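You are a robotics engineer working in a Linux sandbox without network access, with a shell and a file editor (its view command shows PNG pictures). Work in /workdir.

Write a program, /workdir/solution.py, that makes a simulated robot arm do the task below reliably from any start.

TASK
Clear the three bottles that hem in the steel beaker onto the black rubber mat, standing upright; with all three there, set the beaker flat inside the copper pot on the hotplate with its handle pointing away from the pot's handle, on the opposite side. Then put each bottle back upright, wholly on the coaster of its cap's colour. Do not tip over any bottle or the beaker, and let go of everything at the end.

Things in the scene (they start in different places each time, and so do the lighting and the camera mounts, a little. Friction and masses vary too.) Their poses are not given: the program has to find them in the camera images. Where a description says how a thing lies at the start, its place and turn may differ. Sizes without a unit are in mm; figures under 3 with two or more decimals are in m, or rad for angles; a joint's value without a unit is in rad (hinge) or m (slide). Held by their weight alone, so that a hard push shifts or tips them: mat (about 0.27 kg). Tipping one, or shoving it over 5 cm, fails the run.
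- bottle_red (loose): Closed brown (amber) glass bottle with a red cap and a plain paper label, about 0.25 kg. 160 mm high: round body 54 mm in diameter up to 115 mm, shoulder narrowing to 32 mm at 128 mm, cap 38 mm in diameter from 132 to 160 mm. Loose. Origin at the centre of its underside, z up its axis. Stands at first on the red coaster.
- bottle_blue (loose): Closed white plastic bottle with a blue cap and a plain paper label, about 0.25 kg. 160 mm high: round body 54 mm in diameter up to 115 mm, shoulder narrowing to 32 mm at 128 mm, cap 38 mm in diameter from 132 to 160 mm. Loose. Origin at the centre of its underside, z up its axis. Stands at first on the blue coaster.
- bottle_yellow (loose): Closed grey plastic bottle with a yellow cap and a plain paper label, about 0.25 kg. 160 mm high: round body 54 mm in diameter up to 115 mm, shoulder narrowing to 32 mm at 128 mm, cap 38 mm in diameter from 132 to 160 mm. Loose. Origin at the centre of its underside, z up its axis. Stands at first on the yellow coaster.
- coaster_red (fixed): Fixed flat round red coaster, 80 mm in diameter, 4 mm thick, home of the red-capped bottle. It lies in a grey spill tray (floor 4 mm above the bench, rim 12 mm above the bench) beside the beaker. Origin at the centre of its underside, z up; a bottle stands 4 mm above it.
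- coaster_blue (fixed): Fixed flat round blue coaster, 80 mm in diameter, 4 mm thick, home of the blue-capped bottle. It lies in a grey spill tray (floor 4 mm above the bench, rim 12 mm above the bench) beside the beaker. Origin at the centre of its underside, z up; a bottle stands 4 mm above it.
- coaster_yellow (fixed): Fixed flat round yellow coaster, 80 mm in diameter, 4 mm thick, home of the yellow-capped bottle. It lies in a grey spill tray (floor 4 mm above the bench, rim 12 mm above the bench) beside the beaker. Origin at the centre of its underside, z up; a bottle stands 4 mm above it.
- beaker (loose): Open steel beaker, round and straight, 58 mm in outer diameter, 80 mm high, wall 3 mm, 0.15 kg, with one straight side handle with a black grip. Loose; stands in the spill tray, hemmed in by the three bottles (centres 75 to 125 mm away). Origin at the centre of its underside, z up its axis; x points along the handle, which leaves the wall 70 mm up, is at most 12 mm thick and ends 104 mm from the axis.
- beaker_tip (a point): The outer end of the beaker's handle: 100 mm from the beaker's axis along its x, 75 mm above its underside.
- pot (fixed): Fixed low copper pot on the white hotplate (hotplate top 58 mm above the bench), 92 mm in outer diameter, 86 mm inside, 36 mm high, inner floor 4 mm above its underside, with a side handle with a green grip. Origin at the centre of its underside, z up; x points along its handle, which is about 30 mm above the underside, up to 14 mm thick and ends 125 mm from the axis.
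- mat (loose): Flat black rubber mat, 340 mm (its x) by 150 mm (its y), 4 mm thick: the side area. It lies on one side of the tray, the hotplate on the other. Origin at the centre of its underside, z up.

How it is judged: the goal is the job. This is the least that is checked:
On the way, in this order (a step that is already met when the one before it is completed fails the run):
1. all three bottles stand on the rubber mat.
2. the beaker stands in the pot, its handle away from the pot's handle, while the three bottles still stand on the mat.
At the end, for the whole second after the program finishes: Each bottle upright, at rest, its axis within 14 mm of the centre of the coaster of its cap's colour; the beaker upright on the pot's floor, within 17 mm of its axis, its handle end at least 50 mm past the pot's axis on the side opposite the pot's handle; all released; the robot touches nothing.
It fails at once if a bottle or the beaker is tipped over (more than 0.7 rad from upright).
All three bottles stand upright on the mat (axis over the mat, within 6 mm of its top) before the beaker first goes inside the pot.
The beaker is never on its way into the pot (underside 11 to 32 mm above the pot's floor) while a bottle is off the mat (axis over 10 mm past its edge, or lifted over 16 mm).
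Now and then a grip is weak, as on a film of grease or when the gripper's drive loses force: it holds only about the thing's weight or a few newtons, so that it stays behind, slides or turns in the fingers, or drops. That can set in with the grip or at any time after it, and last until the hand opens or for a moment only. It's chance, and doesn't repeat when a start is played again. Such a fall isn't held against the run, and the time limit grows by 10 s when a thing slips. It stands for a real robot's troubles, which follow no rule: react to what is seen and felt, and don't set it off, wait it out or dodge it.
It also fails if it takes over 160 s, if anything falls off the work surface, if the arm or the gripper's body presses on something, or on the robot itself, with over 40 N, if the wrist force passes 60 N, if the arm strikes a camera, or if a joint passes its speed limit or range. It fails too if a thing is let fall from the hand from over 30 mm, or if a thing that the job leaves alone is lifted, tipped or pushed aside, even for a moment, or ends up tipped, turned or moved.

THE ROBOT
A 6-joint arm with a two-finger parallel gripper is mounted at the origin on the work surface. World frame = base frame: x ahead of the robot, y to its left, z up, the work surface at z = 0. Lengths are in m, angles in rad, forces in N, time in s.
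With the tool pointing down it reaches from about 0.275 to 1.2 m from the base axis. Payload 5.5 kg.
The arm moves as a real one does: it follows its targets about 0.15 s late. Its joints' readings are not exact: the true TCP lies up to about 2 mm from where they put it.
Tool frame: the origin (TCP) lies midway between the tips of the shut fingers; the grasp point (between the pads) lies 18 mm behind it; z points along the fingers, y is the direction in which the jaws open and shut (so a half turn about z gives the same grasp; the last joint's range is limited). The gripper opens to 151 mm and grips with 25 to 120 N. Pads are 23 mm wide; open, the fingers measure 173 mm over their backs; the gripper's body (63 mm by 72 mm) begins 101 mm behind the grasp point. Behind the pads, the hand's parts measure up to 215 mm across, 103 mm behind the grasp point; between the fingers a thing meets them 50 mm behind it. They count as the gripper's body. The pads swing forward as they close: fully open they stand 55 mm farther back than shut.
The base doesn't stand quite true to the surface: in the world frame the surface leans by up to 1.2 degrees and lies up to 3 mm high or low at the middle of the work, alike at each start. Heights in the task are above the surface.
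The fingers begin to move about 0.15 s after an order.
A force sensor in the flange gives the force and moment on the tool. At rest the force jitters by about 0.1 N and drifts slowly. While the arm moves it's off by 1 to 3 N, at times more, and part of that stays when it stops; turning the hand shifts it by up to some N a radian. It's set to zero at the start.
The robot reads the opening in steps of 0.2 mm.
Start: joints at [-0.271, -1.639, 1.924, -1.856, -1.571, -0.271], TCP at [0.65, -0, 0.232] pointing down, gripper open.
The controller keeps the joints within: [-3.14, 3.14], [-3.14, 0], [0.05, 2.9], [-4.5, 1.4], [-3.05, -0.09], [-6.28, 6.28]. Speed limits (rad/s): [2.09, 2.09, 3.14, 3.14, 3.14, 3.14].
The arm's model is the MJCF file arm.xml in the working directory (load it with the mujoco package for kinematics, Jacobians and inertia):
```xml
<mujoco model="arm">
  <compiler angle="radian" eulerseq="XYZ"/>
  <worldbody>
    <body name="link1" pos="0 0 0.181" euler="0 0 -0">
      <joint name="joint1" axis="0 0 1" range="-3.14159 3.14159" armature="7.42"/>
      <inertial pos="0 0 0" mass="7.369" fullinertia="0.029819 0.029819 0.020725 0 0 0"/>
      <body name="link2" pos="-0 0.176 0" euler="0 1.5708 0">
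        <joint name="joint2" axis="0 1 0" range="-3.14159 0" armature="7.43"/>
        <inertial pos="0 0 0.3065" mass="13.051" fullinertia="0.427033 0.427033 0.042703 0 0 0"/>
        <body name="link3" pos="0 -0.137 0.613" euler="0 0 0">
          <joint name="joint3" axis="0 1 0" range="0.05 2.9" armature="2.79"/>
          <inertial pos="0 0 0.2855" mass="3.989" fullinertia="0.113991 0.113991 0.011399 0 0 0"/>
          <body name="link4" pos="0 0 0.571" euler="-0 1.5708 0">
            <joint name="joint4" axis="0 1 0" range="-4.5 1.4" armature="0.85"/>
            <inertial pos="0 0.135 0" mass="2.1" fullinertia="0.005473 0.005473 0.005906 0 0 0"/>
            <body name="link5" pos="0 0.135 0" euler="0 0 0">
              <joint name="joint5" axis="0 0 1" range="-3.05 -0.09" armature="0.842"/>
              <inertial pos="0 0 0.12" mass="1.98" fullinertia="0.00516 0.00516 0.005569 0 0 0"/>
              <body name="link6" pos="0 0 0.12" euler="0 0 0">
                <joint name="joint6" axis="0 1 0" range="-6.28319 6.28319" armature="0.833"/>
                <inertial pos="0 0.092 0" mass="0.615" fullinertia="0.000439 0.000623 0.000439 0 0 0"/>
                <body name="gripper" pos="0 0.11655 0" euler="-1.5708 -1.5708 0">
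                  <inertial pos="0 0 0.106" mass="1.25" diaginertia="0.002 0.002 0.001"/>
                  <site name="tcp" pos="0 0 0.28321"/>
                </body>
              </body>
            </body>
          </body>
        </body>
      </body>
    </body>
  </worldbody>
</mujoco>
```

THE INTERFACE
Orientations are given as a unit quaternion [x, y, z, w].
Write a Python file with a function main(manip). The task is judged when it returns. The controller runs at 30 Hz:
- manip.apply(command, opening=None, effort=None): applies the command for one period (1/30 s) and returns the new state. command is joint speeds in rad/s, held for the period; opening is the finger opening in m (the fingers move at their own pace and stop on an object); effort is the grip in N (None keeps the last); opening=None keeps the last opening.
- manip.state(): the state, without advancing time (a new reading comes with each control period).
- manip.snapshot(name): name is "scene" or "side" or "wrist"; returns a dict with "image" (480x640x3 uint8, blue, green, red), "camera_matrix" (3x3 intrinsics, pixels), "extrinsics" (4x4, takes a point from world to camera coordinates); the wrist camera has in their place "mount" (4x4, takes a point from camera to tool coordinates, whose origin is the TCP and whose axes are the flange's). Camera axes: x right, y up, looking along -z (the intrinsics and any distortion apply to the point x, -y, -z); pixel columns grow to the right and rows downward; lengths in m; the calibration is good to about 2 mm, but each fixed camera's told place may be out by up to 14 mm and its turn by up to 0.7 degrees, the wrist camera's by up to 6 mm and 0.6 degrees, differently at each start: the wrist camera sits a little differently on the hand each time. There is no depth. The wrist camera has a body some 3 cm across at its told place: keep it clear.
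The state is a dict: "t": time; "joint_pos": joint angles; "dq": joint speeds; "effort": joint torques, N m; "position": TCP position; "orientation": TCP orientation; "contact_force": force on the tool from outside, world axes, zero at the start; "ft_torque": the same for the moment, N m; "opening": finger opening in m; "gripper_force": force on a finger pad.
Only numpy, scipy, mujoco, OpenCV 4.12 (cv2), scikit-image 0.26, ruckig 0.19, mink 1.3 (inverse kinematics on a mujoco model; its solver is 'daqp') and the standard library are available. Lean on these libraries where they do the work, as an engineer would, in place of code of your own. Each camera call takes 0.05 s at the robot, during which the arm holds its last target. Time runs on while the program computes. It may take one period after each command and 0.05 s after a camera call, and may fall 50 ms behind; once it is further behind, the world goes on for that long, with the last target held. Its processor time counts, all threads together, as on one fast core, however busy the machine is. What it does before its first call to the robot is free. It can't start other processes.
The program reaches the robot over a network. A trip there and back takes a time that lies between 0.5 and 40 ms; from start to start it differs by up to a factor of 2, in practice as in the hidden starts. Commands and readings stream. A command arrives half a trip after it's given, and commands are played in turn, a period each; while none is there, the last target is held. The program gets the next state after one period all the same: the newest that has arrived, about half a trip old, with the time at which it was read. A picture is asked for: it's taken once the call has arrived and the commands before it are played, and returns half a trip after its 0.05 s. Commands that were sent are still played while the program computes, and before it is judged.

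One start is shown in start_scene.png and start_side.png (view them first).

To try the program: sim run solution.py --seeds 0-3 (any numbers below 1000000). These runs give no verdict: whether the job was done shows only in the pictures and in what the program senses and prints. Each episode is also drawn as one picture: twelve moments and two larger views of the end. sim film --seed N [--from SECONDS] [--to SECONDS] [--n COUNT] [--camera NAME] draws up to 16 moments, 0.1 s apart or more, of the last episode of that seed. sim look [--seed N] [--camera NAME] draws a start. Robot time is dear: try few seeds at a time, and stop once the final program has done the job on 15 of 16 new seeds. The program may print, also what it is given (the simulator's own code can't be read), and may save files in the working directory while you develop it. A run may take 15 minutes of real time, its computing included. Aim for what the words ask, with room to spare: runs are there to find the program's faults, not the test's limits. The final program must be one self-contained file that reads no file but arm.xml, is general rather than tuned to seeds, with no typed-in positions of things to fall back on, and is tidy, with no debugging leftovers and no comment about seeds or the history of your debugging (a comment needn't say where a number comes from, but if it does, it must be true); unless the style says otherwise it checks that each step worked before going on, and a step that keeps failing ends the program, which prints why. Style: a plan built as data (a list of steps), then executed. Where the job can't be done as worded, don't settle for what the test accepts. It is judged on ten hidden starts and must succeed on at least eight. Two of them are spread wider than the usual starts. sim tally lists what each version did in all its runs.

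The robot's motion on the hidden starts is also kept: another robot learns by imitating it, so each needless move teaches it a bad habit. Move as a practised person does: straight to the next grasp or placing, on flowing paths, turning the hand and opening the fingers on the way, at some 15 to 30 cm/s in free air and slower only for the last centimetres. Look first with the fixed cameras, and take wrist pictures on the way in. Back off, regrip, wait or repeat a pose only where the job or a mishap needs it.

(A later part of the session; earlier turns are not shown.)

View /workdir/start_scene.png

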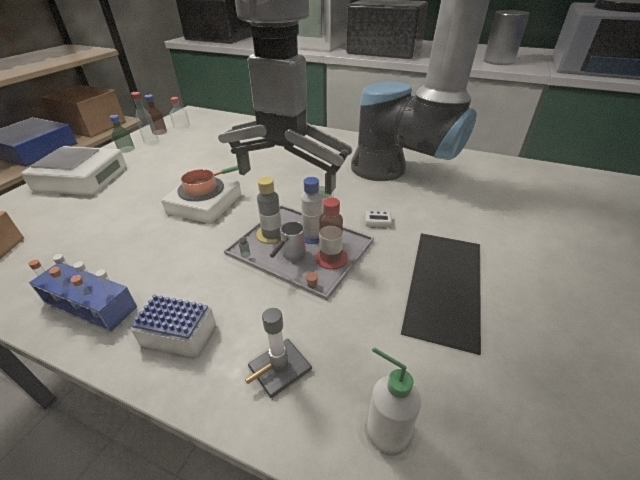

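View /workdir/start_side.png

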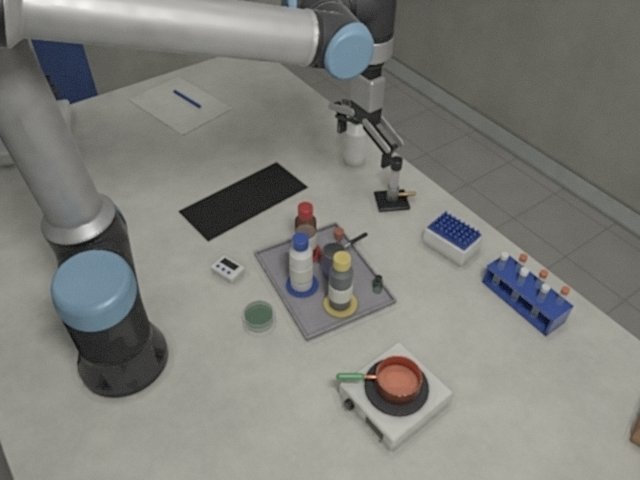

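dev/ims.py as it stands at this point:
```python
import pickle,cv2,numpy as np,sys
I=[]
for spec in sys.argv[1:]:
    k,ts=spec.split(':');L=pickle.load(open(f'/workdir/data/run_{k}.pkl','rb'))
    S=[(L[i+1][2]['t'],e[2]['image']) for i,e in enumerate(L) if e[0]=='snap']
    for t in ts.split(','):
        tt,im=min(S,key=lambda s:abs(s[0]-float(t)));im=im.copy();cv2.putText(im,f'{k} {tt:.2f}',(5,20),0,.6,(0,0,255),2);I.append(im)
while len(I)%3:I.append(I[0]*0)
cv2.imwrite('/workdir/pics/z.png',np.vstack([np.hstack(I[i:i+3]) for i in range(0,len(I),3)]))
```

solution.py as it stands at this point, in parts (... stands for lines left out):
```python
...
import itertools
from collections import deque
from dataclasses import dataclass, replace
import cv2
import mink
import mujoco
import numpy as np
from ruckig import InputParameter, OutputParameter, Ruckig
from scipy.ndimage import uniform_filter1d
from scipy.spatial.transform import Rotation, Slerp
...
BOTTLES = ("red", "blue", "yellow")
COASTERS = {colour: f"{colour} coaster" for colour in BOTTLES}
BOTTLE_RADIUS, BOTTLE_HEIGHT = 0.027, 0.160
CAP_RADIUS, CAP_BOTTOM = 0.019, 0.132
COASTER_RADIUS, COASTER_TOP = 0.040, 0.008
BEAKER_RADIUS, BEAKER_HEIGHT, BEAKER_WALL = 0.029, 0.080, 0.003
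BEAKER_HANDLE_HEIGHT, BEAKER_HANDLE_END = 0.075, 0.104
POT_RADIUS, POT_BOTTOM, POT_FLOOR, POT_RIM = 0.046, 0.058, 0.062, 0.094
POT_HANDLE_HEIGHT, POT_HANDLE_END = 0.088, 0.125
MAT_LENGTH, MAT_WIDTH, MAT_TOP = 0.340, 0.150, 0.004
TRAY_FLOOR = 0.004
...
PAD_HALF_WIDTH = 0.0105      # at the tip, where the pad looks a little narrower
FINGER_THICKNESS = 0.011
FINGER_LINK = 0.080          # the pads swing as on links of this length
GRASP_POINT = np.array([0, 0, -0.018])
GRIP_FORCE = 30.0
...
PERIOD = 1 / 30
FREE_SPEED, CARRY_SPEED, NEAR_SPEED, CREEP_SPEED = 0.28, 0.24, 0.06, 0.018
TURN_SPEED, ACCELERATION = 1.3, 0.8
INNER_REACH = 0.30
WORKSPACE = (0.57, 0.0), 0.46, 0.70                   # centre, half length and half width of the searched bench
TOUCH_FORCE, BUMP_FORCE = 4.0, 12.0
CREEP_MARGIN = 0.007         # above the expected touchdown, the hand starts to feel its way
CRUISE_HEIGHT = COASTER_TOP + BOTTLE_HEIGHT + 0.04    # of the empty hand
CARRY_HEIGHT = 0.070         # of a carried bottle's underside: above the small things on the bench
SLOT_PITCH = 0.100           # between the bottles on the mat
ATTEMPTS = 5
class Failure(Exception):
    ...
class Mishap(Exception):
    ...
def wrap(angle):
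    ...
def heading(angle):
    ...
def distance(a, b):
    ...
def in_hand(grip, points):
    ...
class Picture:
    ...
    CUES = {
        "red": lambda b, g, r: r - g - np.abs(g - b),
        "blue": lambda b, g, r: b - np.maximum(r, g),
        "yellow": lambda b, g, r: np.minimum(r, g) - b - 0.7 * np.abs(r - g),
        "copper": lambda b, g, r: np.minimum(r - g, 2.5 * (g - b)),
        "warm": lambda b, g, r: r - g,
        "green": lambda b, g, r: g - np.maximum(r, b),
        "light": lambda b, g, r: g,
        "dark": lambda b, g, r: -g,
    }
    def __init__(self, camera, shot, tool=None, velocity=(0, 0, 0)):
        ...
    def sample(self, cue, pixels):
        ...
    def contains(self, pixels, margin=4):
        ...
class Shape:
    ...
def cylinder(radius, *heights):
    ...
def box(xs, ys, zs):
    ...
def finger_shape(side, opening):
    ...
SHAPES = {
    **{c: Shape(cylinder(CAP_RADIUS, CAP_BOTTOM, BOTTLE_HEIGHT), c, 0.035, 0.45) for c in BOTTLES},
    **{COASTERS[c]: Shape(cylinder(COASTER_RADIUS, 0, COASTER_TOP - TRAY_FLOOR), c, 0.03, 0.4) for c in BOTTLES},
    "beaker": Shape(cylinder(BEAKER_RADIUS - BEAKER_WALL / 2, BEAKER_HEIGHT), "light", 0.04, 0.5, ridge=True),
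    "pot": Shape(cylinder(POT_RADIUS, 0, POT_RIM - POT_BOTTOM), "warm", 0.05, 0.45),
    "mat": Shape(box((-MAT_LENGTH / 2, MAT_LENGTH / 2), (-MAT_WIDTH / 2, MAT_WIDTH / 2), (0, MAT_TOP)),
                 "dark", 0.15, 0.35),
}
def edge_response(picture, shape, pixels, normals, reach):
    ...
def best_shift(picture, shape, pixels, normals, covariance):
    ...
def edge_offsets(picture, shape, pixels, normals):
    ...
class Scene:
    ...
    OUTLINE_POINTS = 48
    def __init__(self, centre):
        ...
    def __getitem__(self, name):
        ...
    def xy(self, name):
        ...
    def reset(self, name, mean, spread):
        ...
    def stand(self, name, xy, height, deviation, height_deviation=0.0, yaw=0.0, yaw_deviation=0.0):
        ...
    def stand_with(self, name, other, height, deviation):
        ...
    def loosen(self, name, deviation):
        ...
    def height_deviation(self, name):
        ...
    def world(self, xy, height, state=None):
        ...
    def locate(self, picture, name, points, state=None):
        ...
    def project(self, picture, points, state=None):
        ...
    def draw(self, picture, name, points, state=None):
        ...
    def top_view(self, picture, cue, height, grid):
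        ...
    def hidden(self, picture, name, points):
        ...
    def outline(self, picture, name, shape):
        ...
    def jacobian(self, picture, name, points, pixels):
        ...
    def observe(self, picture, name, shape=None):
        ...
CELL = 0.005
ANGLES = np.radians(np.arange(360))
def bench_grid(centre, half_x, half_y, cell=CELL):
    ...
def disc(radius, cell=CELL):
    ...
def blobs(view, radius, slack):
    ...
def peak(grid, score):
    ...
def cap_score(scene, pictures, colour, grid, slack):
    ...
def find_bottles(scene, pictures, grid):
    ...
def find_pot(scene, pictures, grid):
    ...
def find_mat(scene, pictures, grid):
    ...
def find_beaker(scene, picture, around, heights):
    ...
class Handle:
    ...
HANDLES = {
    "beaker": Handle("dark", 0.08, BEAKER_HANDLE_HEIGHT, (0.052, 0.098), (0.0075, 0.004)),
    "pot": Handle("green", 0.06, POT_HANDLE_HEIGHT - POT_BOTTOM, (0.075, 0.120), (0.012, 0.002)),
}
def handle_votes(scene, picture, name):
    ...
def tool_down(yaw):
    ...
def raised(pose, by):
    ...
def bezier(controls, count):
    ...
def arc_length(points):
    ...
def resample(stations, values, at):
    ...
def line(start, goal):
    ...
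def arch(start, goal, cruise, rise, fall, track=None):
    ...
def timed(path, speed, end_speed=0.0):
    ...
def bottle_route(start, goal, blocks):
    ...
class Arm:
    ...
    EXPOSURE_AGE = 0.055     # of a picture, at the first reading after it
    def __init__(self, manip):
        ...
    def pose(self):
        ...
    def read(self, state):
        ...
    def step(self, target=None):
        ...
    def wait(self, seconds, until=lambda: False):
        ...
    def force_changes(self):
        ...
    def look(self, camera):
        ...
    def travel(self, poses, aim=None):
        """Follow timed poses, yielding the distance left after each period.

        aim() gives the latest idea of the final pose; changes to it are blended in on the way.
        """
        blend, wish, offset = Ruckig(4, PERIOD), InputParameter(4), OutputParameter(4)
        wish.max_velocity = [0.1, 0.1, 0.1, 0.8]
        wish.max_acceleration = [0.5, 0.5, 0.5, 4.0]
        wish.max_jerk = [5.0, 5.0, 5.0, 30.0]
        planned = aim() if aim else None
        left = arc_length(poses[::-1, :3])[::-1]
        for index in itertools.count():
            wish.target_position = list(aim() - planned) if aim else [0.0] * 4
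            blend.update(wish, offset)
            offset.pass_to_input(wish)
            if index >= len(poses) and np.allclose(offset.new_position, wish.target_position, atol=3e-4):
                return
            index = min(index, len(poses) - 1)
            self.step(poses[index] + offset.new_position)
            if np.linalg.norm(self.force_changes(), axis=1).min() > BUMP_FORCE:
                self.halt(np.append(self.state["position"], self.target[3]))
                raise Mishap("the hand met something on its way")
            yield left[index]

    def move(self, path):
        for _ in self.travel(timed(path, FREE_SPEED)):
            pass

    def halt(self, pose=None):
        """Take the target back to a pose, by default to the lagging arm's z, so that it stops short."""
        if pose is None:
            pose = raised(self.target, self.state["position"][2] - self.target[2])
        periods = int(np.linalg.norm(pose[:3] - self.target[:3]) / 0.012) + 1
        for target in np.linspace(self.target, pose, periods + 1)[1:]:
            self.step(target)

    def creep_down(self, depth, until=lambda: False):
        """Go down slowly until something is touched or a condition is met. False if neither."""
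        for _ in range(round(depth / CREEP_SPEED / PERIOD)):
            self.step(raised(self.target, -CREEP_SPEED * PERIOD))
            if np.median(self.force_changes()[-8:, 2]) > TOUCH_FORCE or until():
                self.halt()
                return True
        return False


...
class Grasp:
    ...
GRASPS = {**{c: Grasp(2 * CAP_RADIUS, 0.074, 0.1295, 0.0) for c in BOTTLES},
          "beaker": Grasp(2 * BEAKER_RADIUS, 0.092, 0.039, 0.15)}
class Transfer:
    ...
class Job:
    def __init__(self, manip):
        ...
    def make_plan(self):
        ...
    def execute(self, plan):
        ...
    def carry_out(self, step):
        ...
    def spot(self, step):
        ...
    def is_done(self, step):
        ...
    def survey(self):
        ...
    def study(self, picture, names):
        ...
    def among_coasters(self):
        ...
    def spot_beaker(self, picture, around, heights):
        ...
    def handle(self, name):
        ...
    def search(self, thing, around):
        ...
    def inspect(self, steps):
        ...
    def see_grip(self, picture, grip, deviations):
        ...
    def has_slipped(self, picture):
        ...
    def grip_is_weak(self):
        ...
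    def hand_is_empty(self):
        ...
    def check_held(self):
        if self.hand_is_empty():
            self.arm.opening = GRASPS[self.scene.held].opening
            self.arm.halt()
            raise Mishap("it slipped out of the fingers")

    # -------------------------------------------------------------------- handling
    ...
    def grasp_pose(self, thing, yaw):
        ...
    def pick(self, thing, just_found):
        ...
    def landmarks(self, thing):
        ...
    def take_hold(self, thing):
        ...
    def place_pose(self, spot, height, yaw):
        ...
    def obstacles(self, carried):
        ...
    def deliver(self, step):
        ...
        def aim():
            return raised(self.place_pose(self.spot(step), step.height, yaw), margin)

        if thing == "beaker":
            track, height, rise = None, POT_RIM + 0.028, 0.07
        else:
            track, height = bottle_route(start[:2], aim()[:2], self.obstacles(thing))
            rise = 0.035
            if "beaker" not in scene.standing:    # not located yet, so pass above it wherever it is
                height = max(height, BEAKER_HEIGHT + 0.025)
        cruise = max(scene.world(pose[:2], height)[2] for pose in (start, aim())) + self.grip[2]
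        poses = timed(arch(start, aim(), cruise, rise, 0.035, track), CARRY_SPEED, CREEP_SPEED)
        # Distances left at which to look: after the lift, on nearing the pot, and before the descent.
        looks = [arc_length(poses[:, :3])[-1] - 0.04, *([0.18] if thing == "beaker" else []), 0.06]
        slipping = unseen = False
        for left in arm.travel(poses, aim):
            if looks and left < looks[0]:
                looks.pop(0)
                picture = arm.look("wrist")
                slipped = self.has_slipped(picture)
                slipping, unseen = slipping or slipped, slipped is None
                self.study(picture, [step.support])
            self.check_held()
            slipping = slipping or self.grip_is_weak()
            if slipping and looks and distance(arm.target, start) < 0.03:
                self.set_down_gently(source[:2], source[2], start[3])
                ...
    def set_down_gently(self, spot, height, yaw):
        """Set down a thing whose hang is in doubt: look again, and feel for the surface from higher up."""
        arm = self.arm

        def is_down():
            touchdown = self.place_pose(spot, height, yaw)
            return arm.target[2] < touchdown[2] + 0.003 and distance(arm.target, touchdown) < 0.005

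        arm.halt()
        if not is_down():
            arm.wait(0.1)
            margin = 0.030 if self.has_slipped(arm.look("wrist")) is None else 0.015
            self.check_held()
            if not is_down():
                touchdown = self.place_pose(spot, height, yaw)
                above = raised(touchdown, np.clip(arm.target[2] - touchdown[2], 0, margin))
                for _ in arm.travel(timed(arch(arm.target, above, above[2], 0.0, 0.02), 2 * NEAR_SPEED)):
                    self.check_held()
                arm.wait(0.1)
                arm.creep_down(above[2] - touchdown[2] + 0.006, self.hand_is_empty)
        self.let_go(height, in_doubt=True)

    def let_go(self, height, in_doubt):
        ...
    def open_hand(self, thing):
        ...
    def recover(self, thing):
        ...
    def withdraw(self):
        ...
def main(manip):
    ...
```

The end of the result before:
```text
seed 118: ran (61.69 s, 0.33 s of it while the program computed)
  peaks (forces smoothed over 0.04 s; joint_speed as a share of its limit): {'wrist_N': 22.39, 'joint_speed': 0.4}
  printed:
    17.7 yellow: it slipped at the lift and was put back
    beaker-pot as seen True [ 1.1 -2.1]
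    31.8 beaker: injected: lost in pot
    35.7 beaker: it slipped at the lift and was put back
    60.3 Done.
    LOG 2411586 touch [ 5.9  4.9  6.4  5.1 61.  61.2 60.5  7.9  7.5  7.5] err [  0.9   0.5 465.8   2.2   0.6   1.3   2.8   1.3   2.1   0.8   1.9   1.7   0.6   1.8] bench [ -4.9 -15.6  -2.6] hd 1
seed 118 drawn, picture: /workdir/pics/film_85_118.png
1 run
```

```bash
cd /workdir; sim run solution.py --seeds 300-307 > dev/a.log; grep -v "stands on" dev/a.log
cat > dev/ends.py <<'E'
import re,sys,cv2,numpy as np
F=re.findall(r'seed (\d+) drawn, picture: (\S+)',open(sys.argv[1]).read());I=[]
for s,f in F:
    im=cv2.imread(f)[675:];im=np.hstack([im[:400,:600],im[30:430,760:1160]]);cv2.putText(im,s,(100,30),0,1,(0,0,255),2);I.append(im)
cv2.imwrite('pics/z.png',np.vstack([np.hstack(I[i:i+2]) for i in range(0,len(I),2)]))
E
python dev/ends.py dev/a.log
```

View /workdir/pics/z.png

```text
seed 300: ran (50.58 s, 0.25 s of it while the program computed)
  peaks (forces smoothed over 0.04 s; joint_speed as a share of its limit): {'wrist_N': 54.04, 'joint_speed': 0.27}
  printed:
    yellow: it slipped out of the fingers
    Done.
seed 301: ran (52.33 s, 0.25 s of it while the program computed)
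  peaks (forces smoothed over 0.04 s; joint_speed as a share of its limit): {'wrist_N': 17.29, 'joint_speed': 0.34}
  printed:
    Done.
seed 302: ran (52.49 s, 0.25 s of it while the program computed)
  peaks (forces smoothed over 0.04 s; joint_speed as a share of its limit): {'wrist_N': 20.86, 'joint_speed': 0.31}
  printed:
    beaker: it slipped at the lift and was put back
    Done.
seed 303: ran (44.79 s, 0.26 s of it while the program computed)
  peaks (forces smoothed over 0.04 s; joint_speed as a share of its limit): {'wrist_N': 17.87, 'joint_speed': 0.36}
  printed:
    Done.
seed 304: ran (54.62 s, 0.26 s of it while the program computed)
  peaks (forces smoothed over 0.04 s; joint_speed as a share of its limit): {'wrist_N': 19.97, 'joint_speed': 0.38}
  printed:
    red: it slipped at the lift and was put back
    Done.
seed 305: ran (48.99 s, 0.23 s of it while the program computed)
  peaks (forces smoothed over 0.04 s; joint_speed as a share of its limit): {'wrist_N': 19.95, 'joint_speed': 0.28}
  printed:
    yellow: the grip was in doubt, so it was set down gently
    red: the grip was in doubt, so it was set down gently
    Done.
seed 306: ran (51.43 s, 0.24 s of it while the program computed)
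  peaks (forces smoothed over 0.04 s; joint_speed as a share of its limit): {'wrist_N': 18.47, 'joint_speed': 0.52}
  printed:
    red: it slipped at the lift and was put back
    red: it slipped at the lift and was put back
    Done.
seed 307: ran (45.07 s, 0.23 s of it while the program computed)
  peaks (forces smoothed over 0.04 s; joint_speed as a share of its limit): {'wrist_N': 22.56, 'joint_speed': 0.31}
  printed:
    Done.
seed 300 drawn, picture: /workdir/pics/film_93_300.png
seed 301 drawn, picture: /workdir/pics/film_93_301.png
seed 302 drawn, picture: /workdir/pics/film_93_302.png
seed 303 drawn, picture: /workdir/pics/film_93_303.png
seed 304 drawn, picture: /workdir/pics/film_93_304.png
seed 305 drawn, picture: /workdir/pics/film_93_305.png
seed 306 drawn, picture: /workdir/pics/film_93_306.png
seed 307 drawn, picture: /workdir/pics/film_93_307.png
8 run
```

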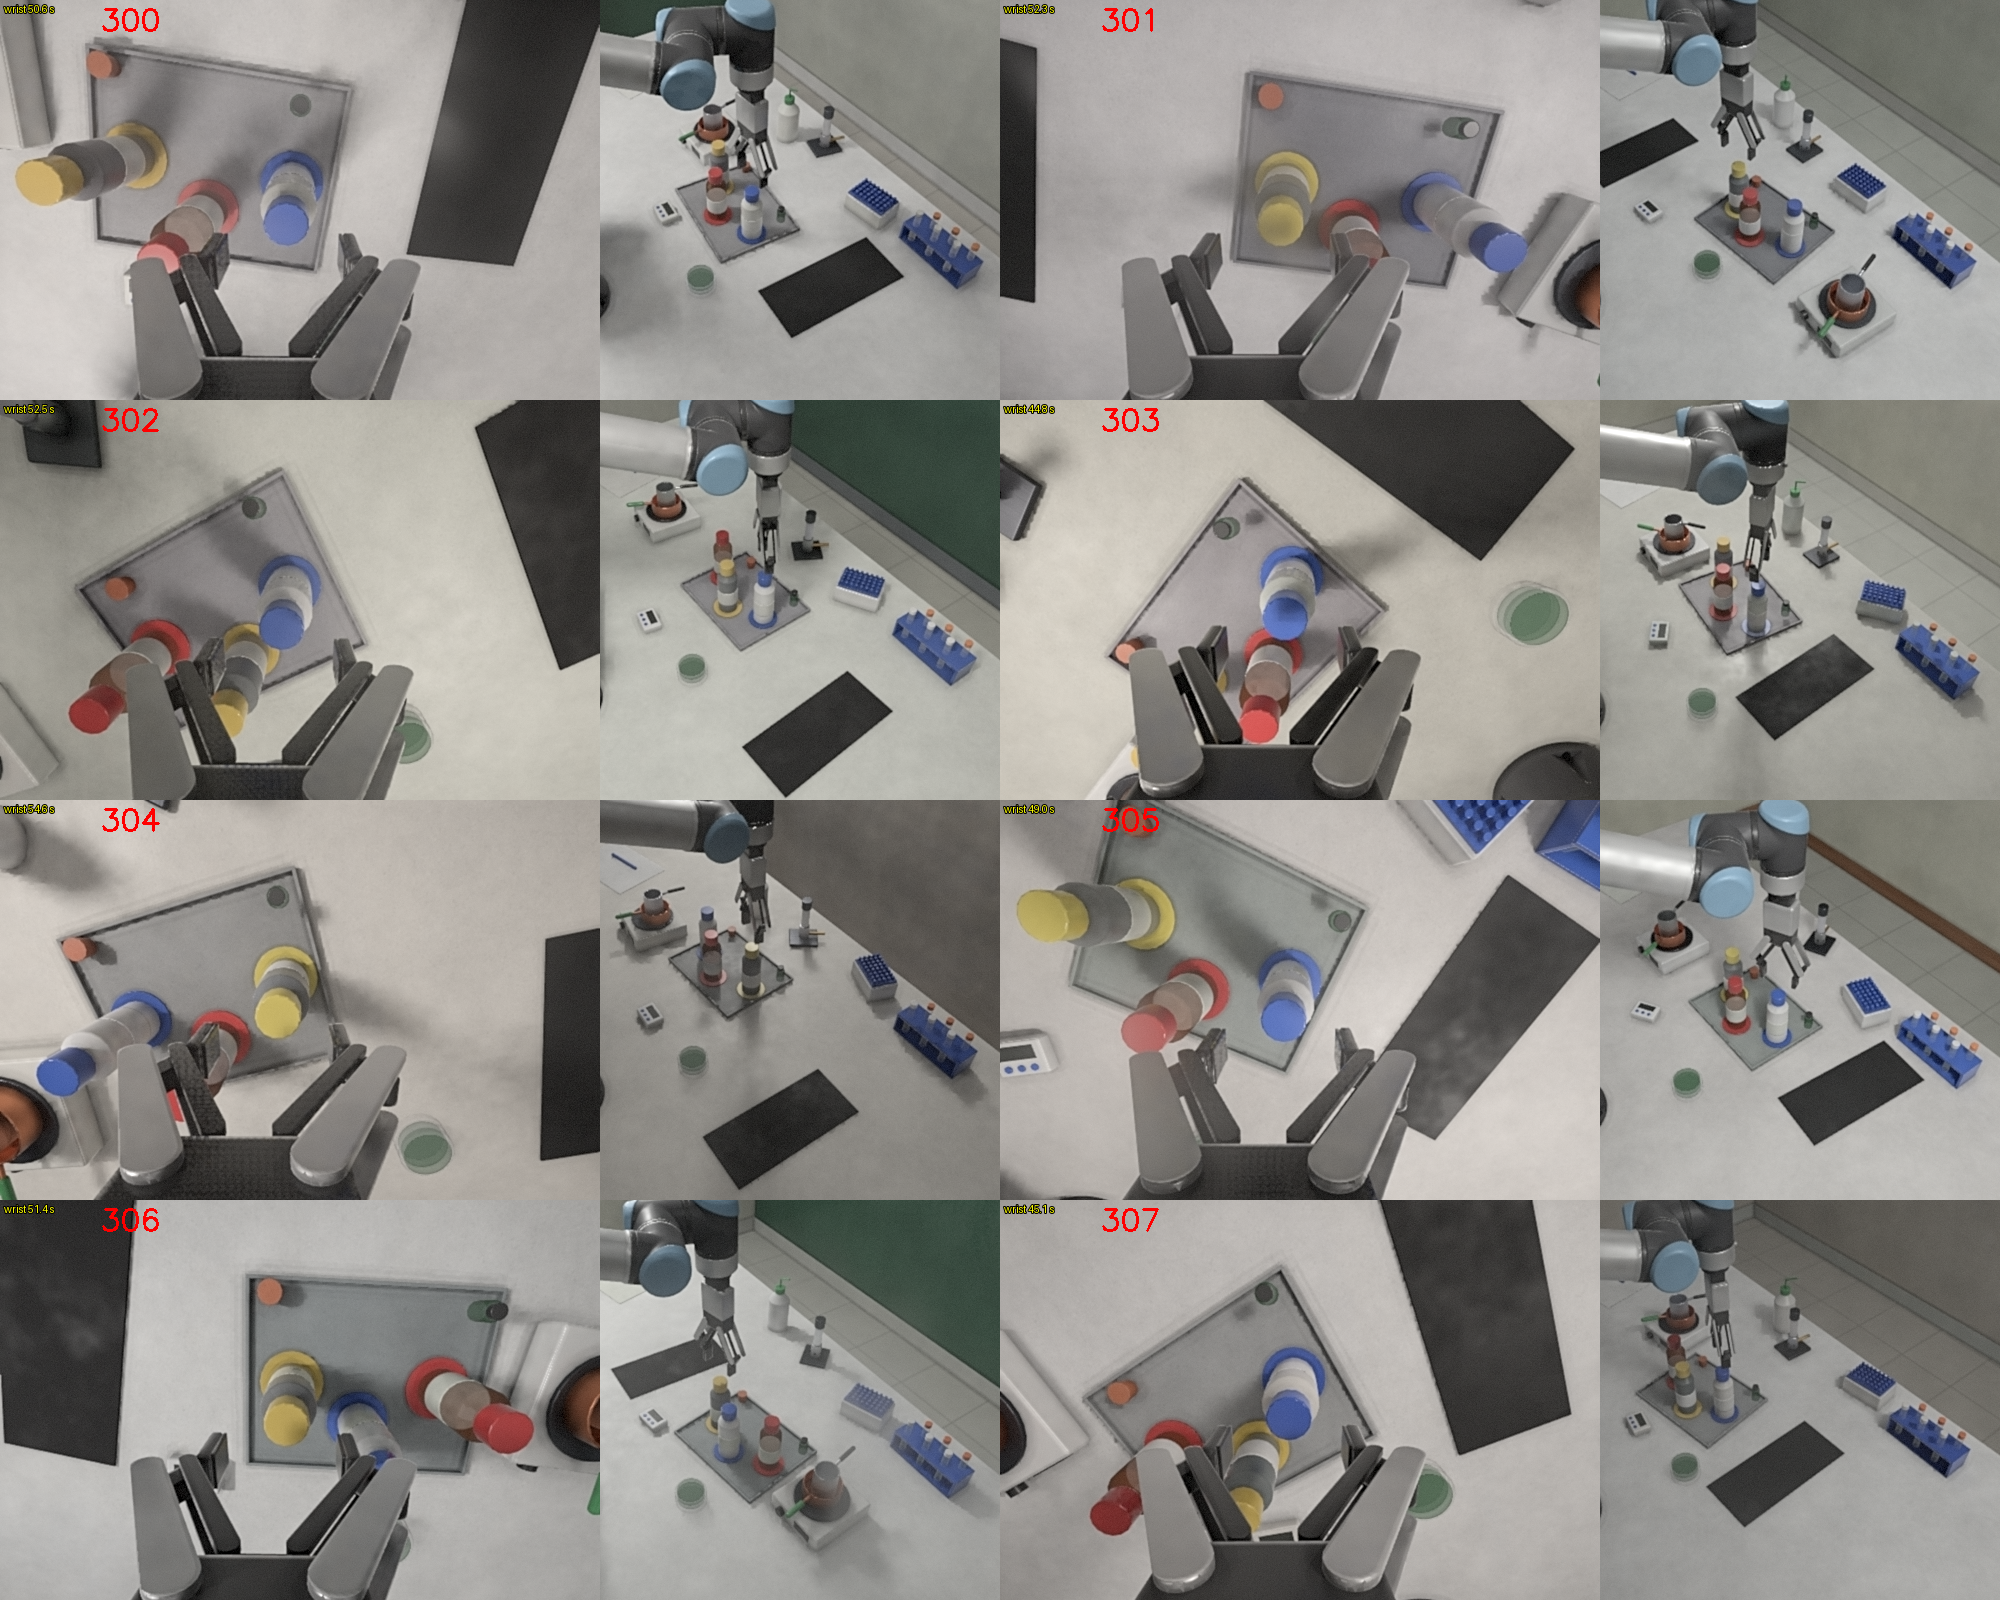

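```bash
cd /workdir; sed -n 1,14p dev/a.log; sim film --seed 300 --from 12.5 --to 20 --n 16 --camera scene
```

View /workdir/pics/film_93_300.png

```text
seed 300: ran (50.58 s, 0.25 s of it while the program computed)
  peaks (forces smoothed over 0.04 s; joint_speed as a share of its limit): {'wrist_N': 54.04, 'joint_speed': 0.27}
  printed:
    blue: stands on the mat
    red: stands on the mat
    yellow: it slipped out of the fingers
    yellow: stands on the mat
    beaker: stands on the pot
    yellow: stands on the yellow coaster
    red: stands on the red coaster
    blue: stands on the blue coaster
    Done.
seed 301: ran (52.33 s, 0.25 s of it while the program computed)
  peaks (forces smoothed over 0.04 s; joint_speed as a share of its limit): {'wrist_N': 17.29, 'joint_speed': 0.34}
picture: /workdir/pics/part_0_300.png
```

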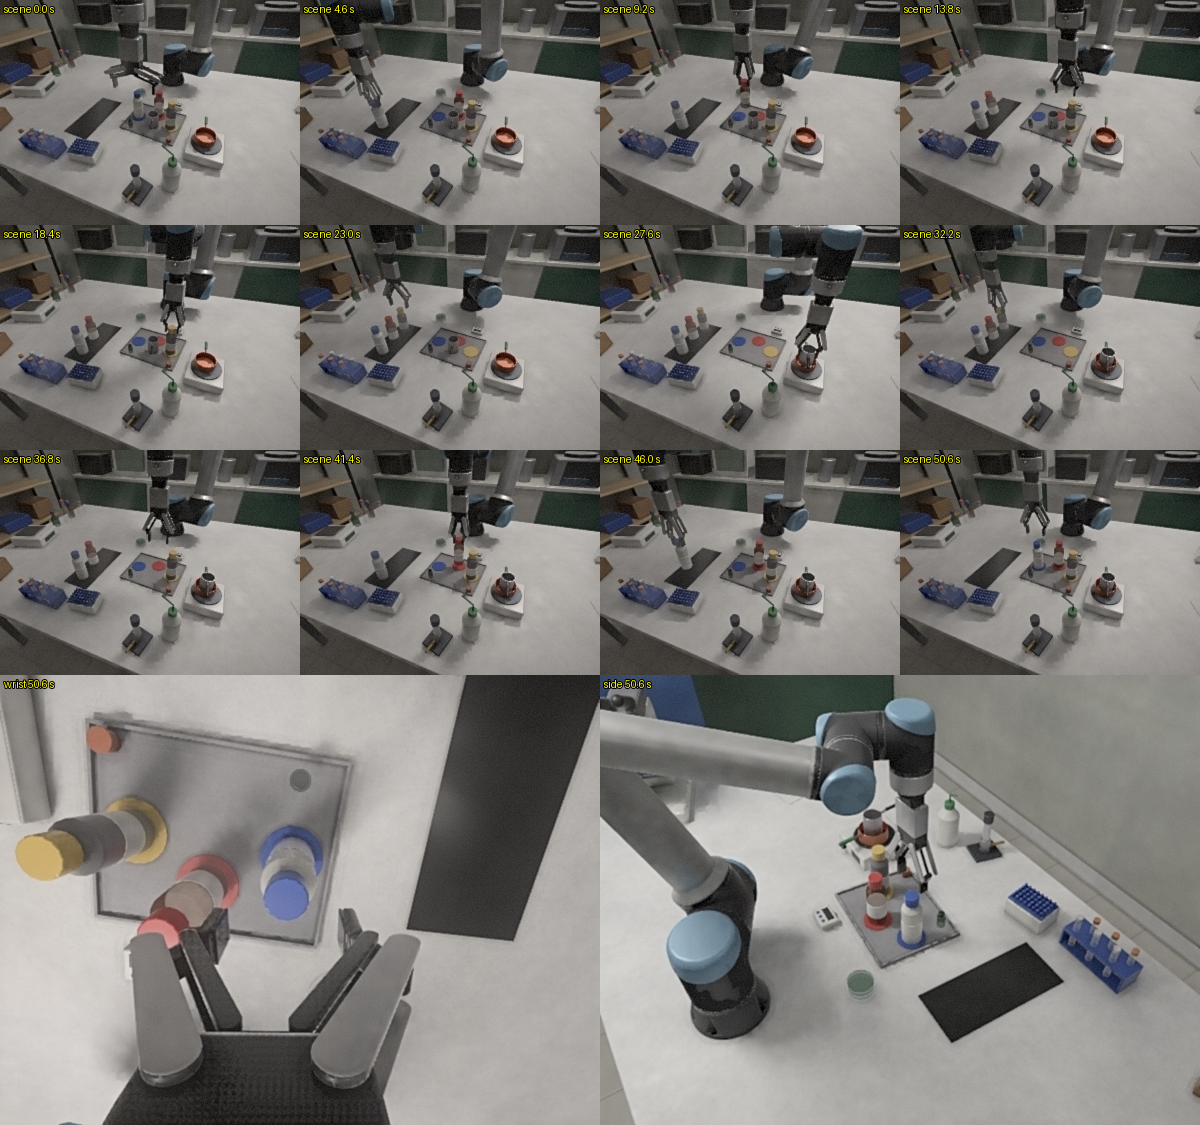

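```bash
cd /workdir; sim film --seed 300 --from 14.7 --to 16.2 --n 16 --camera wrist; sim film --seed 300 --from 14.7 --to 16.2 --n 16 --camera scene
```

View /workdir/pics/part_1_300.png

View /workdir/pics/part_2_300.png

```text
picture: /workdir/pics/part_1_300.png
picture: /workdir/pics/part_2_300.png
```

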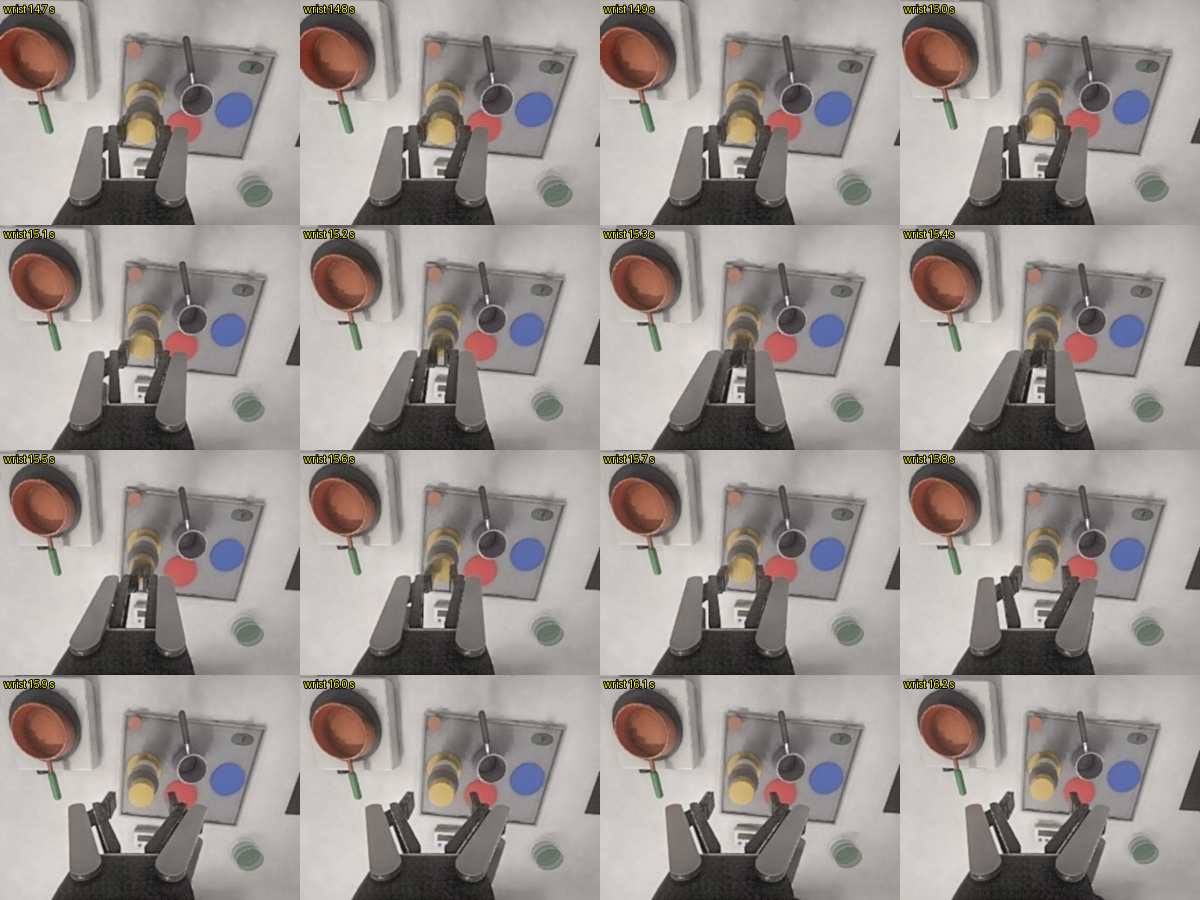

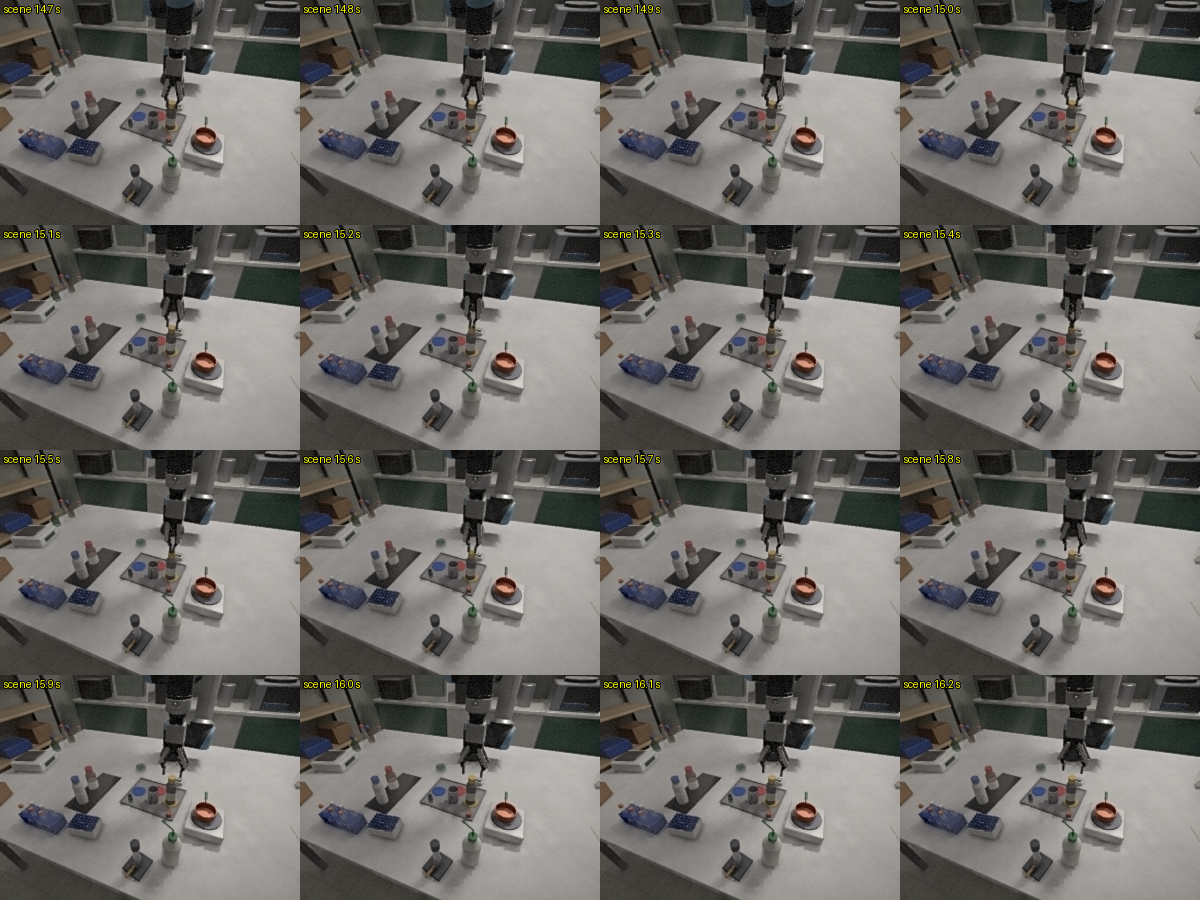

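```bash
cd /workdir; python - <<'E'
s=open('solution.py').read()
def rep(a,b):
    global s
    assert s.count(a)==1,(s.count(a),a)
    s=s.replace(a,b)
a=s.index("    def halt(self");b=s.index("    def creep_down")
s=s[:a]+'''    def pull_back(self, pose):
        """Take the target quickly back to a pose that the lagging arm has hardly passed."""
        periods = int(np.linalg.norm(pose[:3] - self.target[:3]) / 0.012) + 1
        for target in np.linspace(self.target, pose, periods + 1)[1:]:
            self.step(target)

    def stop_sinking(self, lift=0.0):
        """Keep the lagging arm from going any lower. A rising arm is left to finish its rise."""
        self.pull_back(raised(self.target, max(self.state["position"][2] - self.target[2], 0) + lift))

'''+s[b:]
rep('self.halt(np.append(','self.pull_back(np.append(')
rep("                self.halt()\n","                self.stop_sinking()\n")
rep("            self.arm.halt()\n","            self.arm.stop_sinking(lift=0.005)    # the fingers may be shutting just above the thing\n")
rep('''        arm.halt()
        if not is_down():
            arm.wait(0.1)
''','''        arm.stop_sinking()
        if not is_down():
            arm.wait(0.1, self.hand_is_empty)
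            self.check_held()
''')
rep('''                self.set_down_gently(source[:2]''','''                if arm.state["position"][2] < start[2] + 0.004:
                    arm.pull_back(start)
                self.set_down_gently(source[:2]''')
rep('''                arm.wait(0.1)
                arm.creep_down''','''                arm.wait(0.1, self.hand_is_empty)
                arm.creep_down''')
open('solution.py','w').write(s)
E
grep -n halt solution.py
cat > dev/faults.py <<'E'
# the bottle stays behind: fingers held loose during the lift, with the loss reported only above a given lift
_F={'on':False};_H=[.002,.008,.014,.020,.024,.030]
_d0=Job.deliver
def _deliver(j,step):
    k=(step.thing,step.support)
    if step.thing!='beaker' and k not in _F:
        _F[k]=1;_F.update(on=True,z=j.arm.target[2],h=_H.pop(0),peak=0,shut=False)
        _F['pre']=True;j.arm.wait(.25);_F['pre']=False
    try: return _d0(j,step)
    finally:
        if _F['on']: _print('   injected at %.0f mm'%(_F['h']*1e3))
        _F['on']=False
Job.deliver=_deliver
def _fault(j,c,op):
    if _F['on'] and op==0:
        _F['shut']|=j.arm.state['position'][2]-_F['z']>.013 and j.arm.target[2]-_F['z']>.03
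        if not _F['shut']: op=.039
    return c,op
def _fake(j,r):
    if _F['on'] and r['position'][2]-_F['z']<_F['h'] and r['opening']>.03 and j.arm.opening==0: r=dict(r,gripper_force=30.)
    return r
E
cat solution.py dev/rec.py dev/faults.py > dev/runf.py; sim run dev/runf.py --seeds 300
```

```text
seed 300: ran (64.03 s, 0.33 s of it while the program computed)
  peaks (forces smoothed over 0.04 s; joint_speed as a share of its limit): {'wrist_N': 18.7, 'joint_speed': 0.27}
  printed:
       injected at 2 mm
    3.6 blue: it slipped at the lift and was put back
       injected at 8 mm
    12.6 red: it slipped at the lift and was put back
       injected at 14 mm
    21.4 yellow: it slipped at the lift and was put back
    beaker-pot as seen True [3.4 1.2]
       injected at 20 mm
    38.0 yellow: it slipped at the lift and was put back
       injected at 24 mm
    47.8 red: it slipped at the lift and was put back
       injected at 30 mm
    57.1 blue: it slipped at the lift and was put back
    62.6 Done.
    LOG 1771292 touch [ 4.6  4.6  4.   4.  62.   8.7  8.6  8.6] err [309.    0.2 371.8   0.1 436.4   0.5   0.3 441.1   0.4 373.7   0.6 308.3   0.7   0.5   0.5   0.7] bench [ -3.  -14.8  -6. ] hd -0
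seed 300 drawn, picture: /workdir/pics/film_94_300.png
1 run
```

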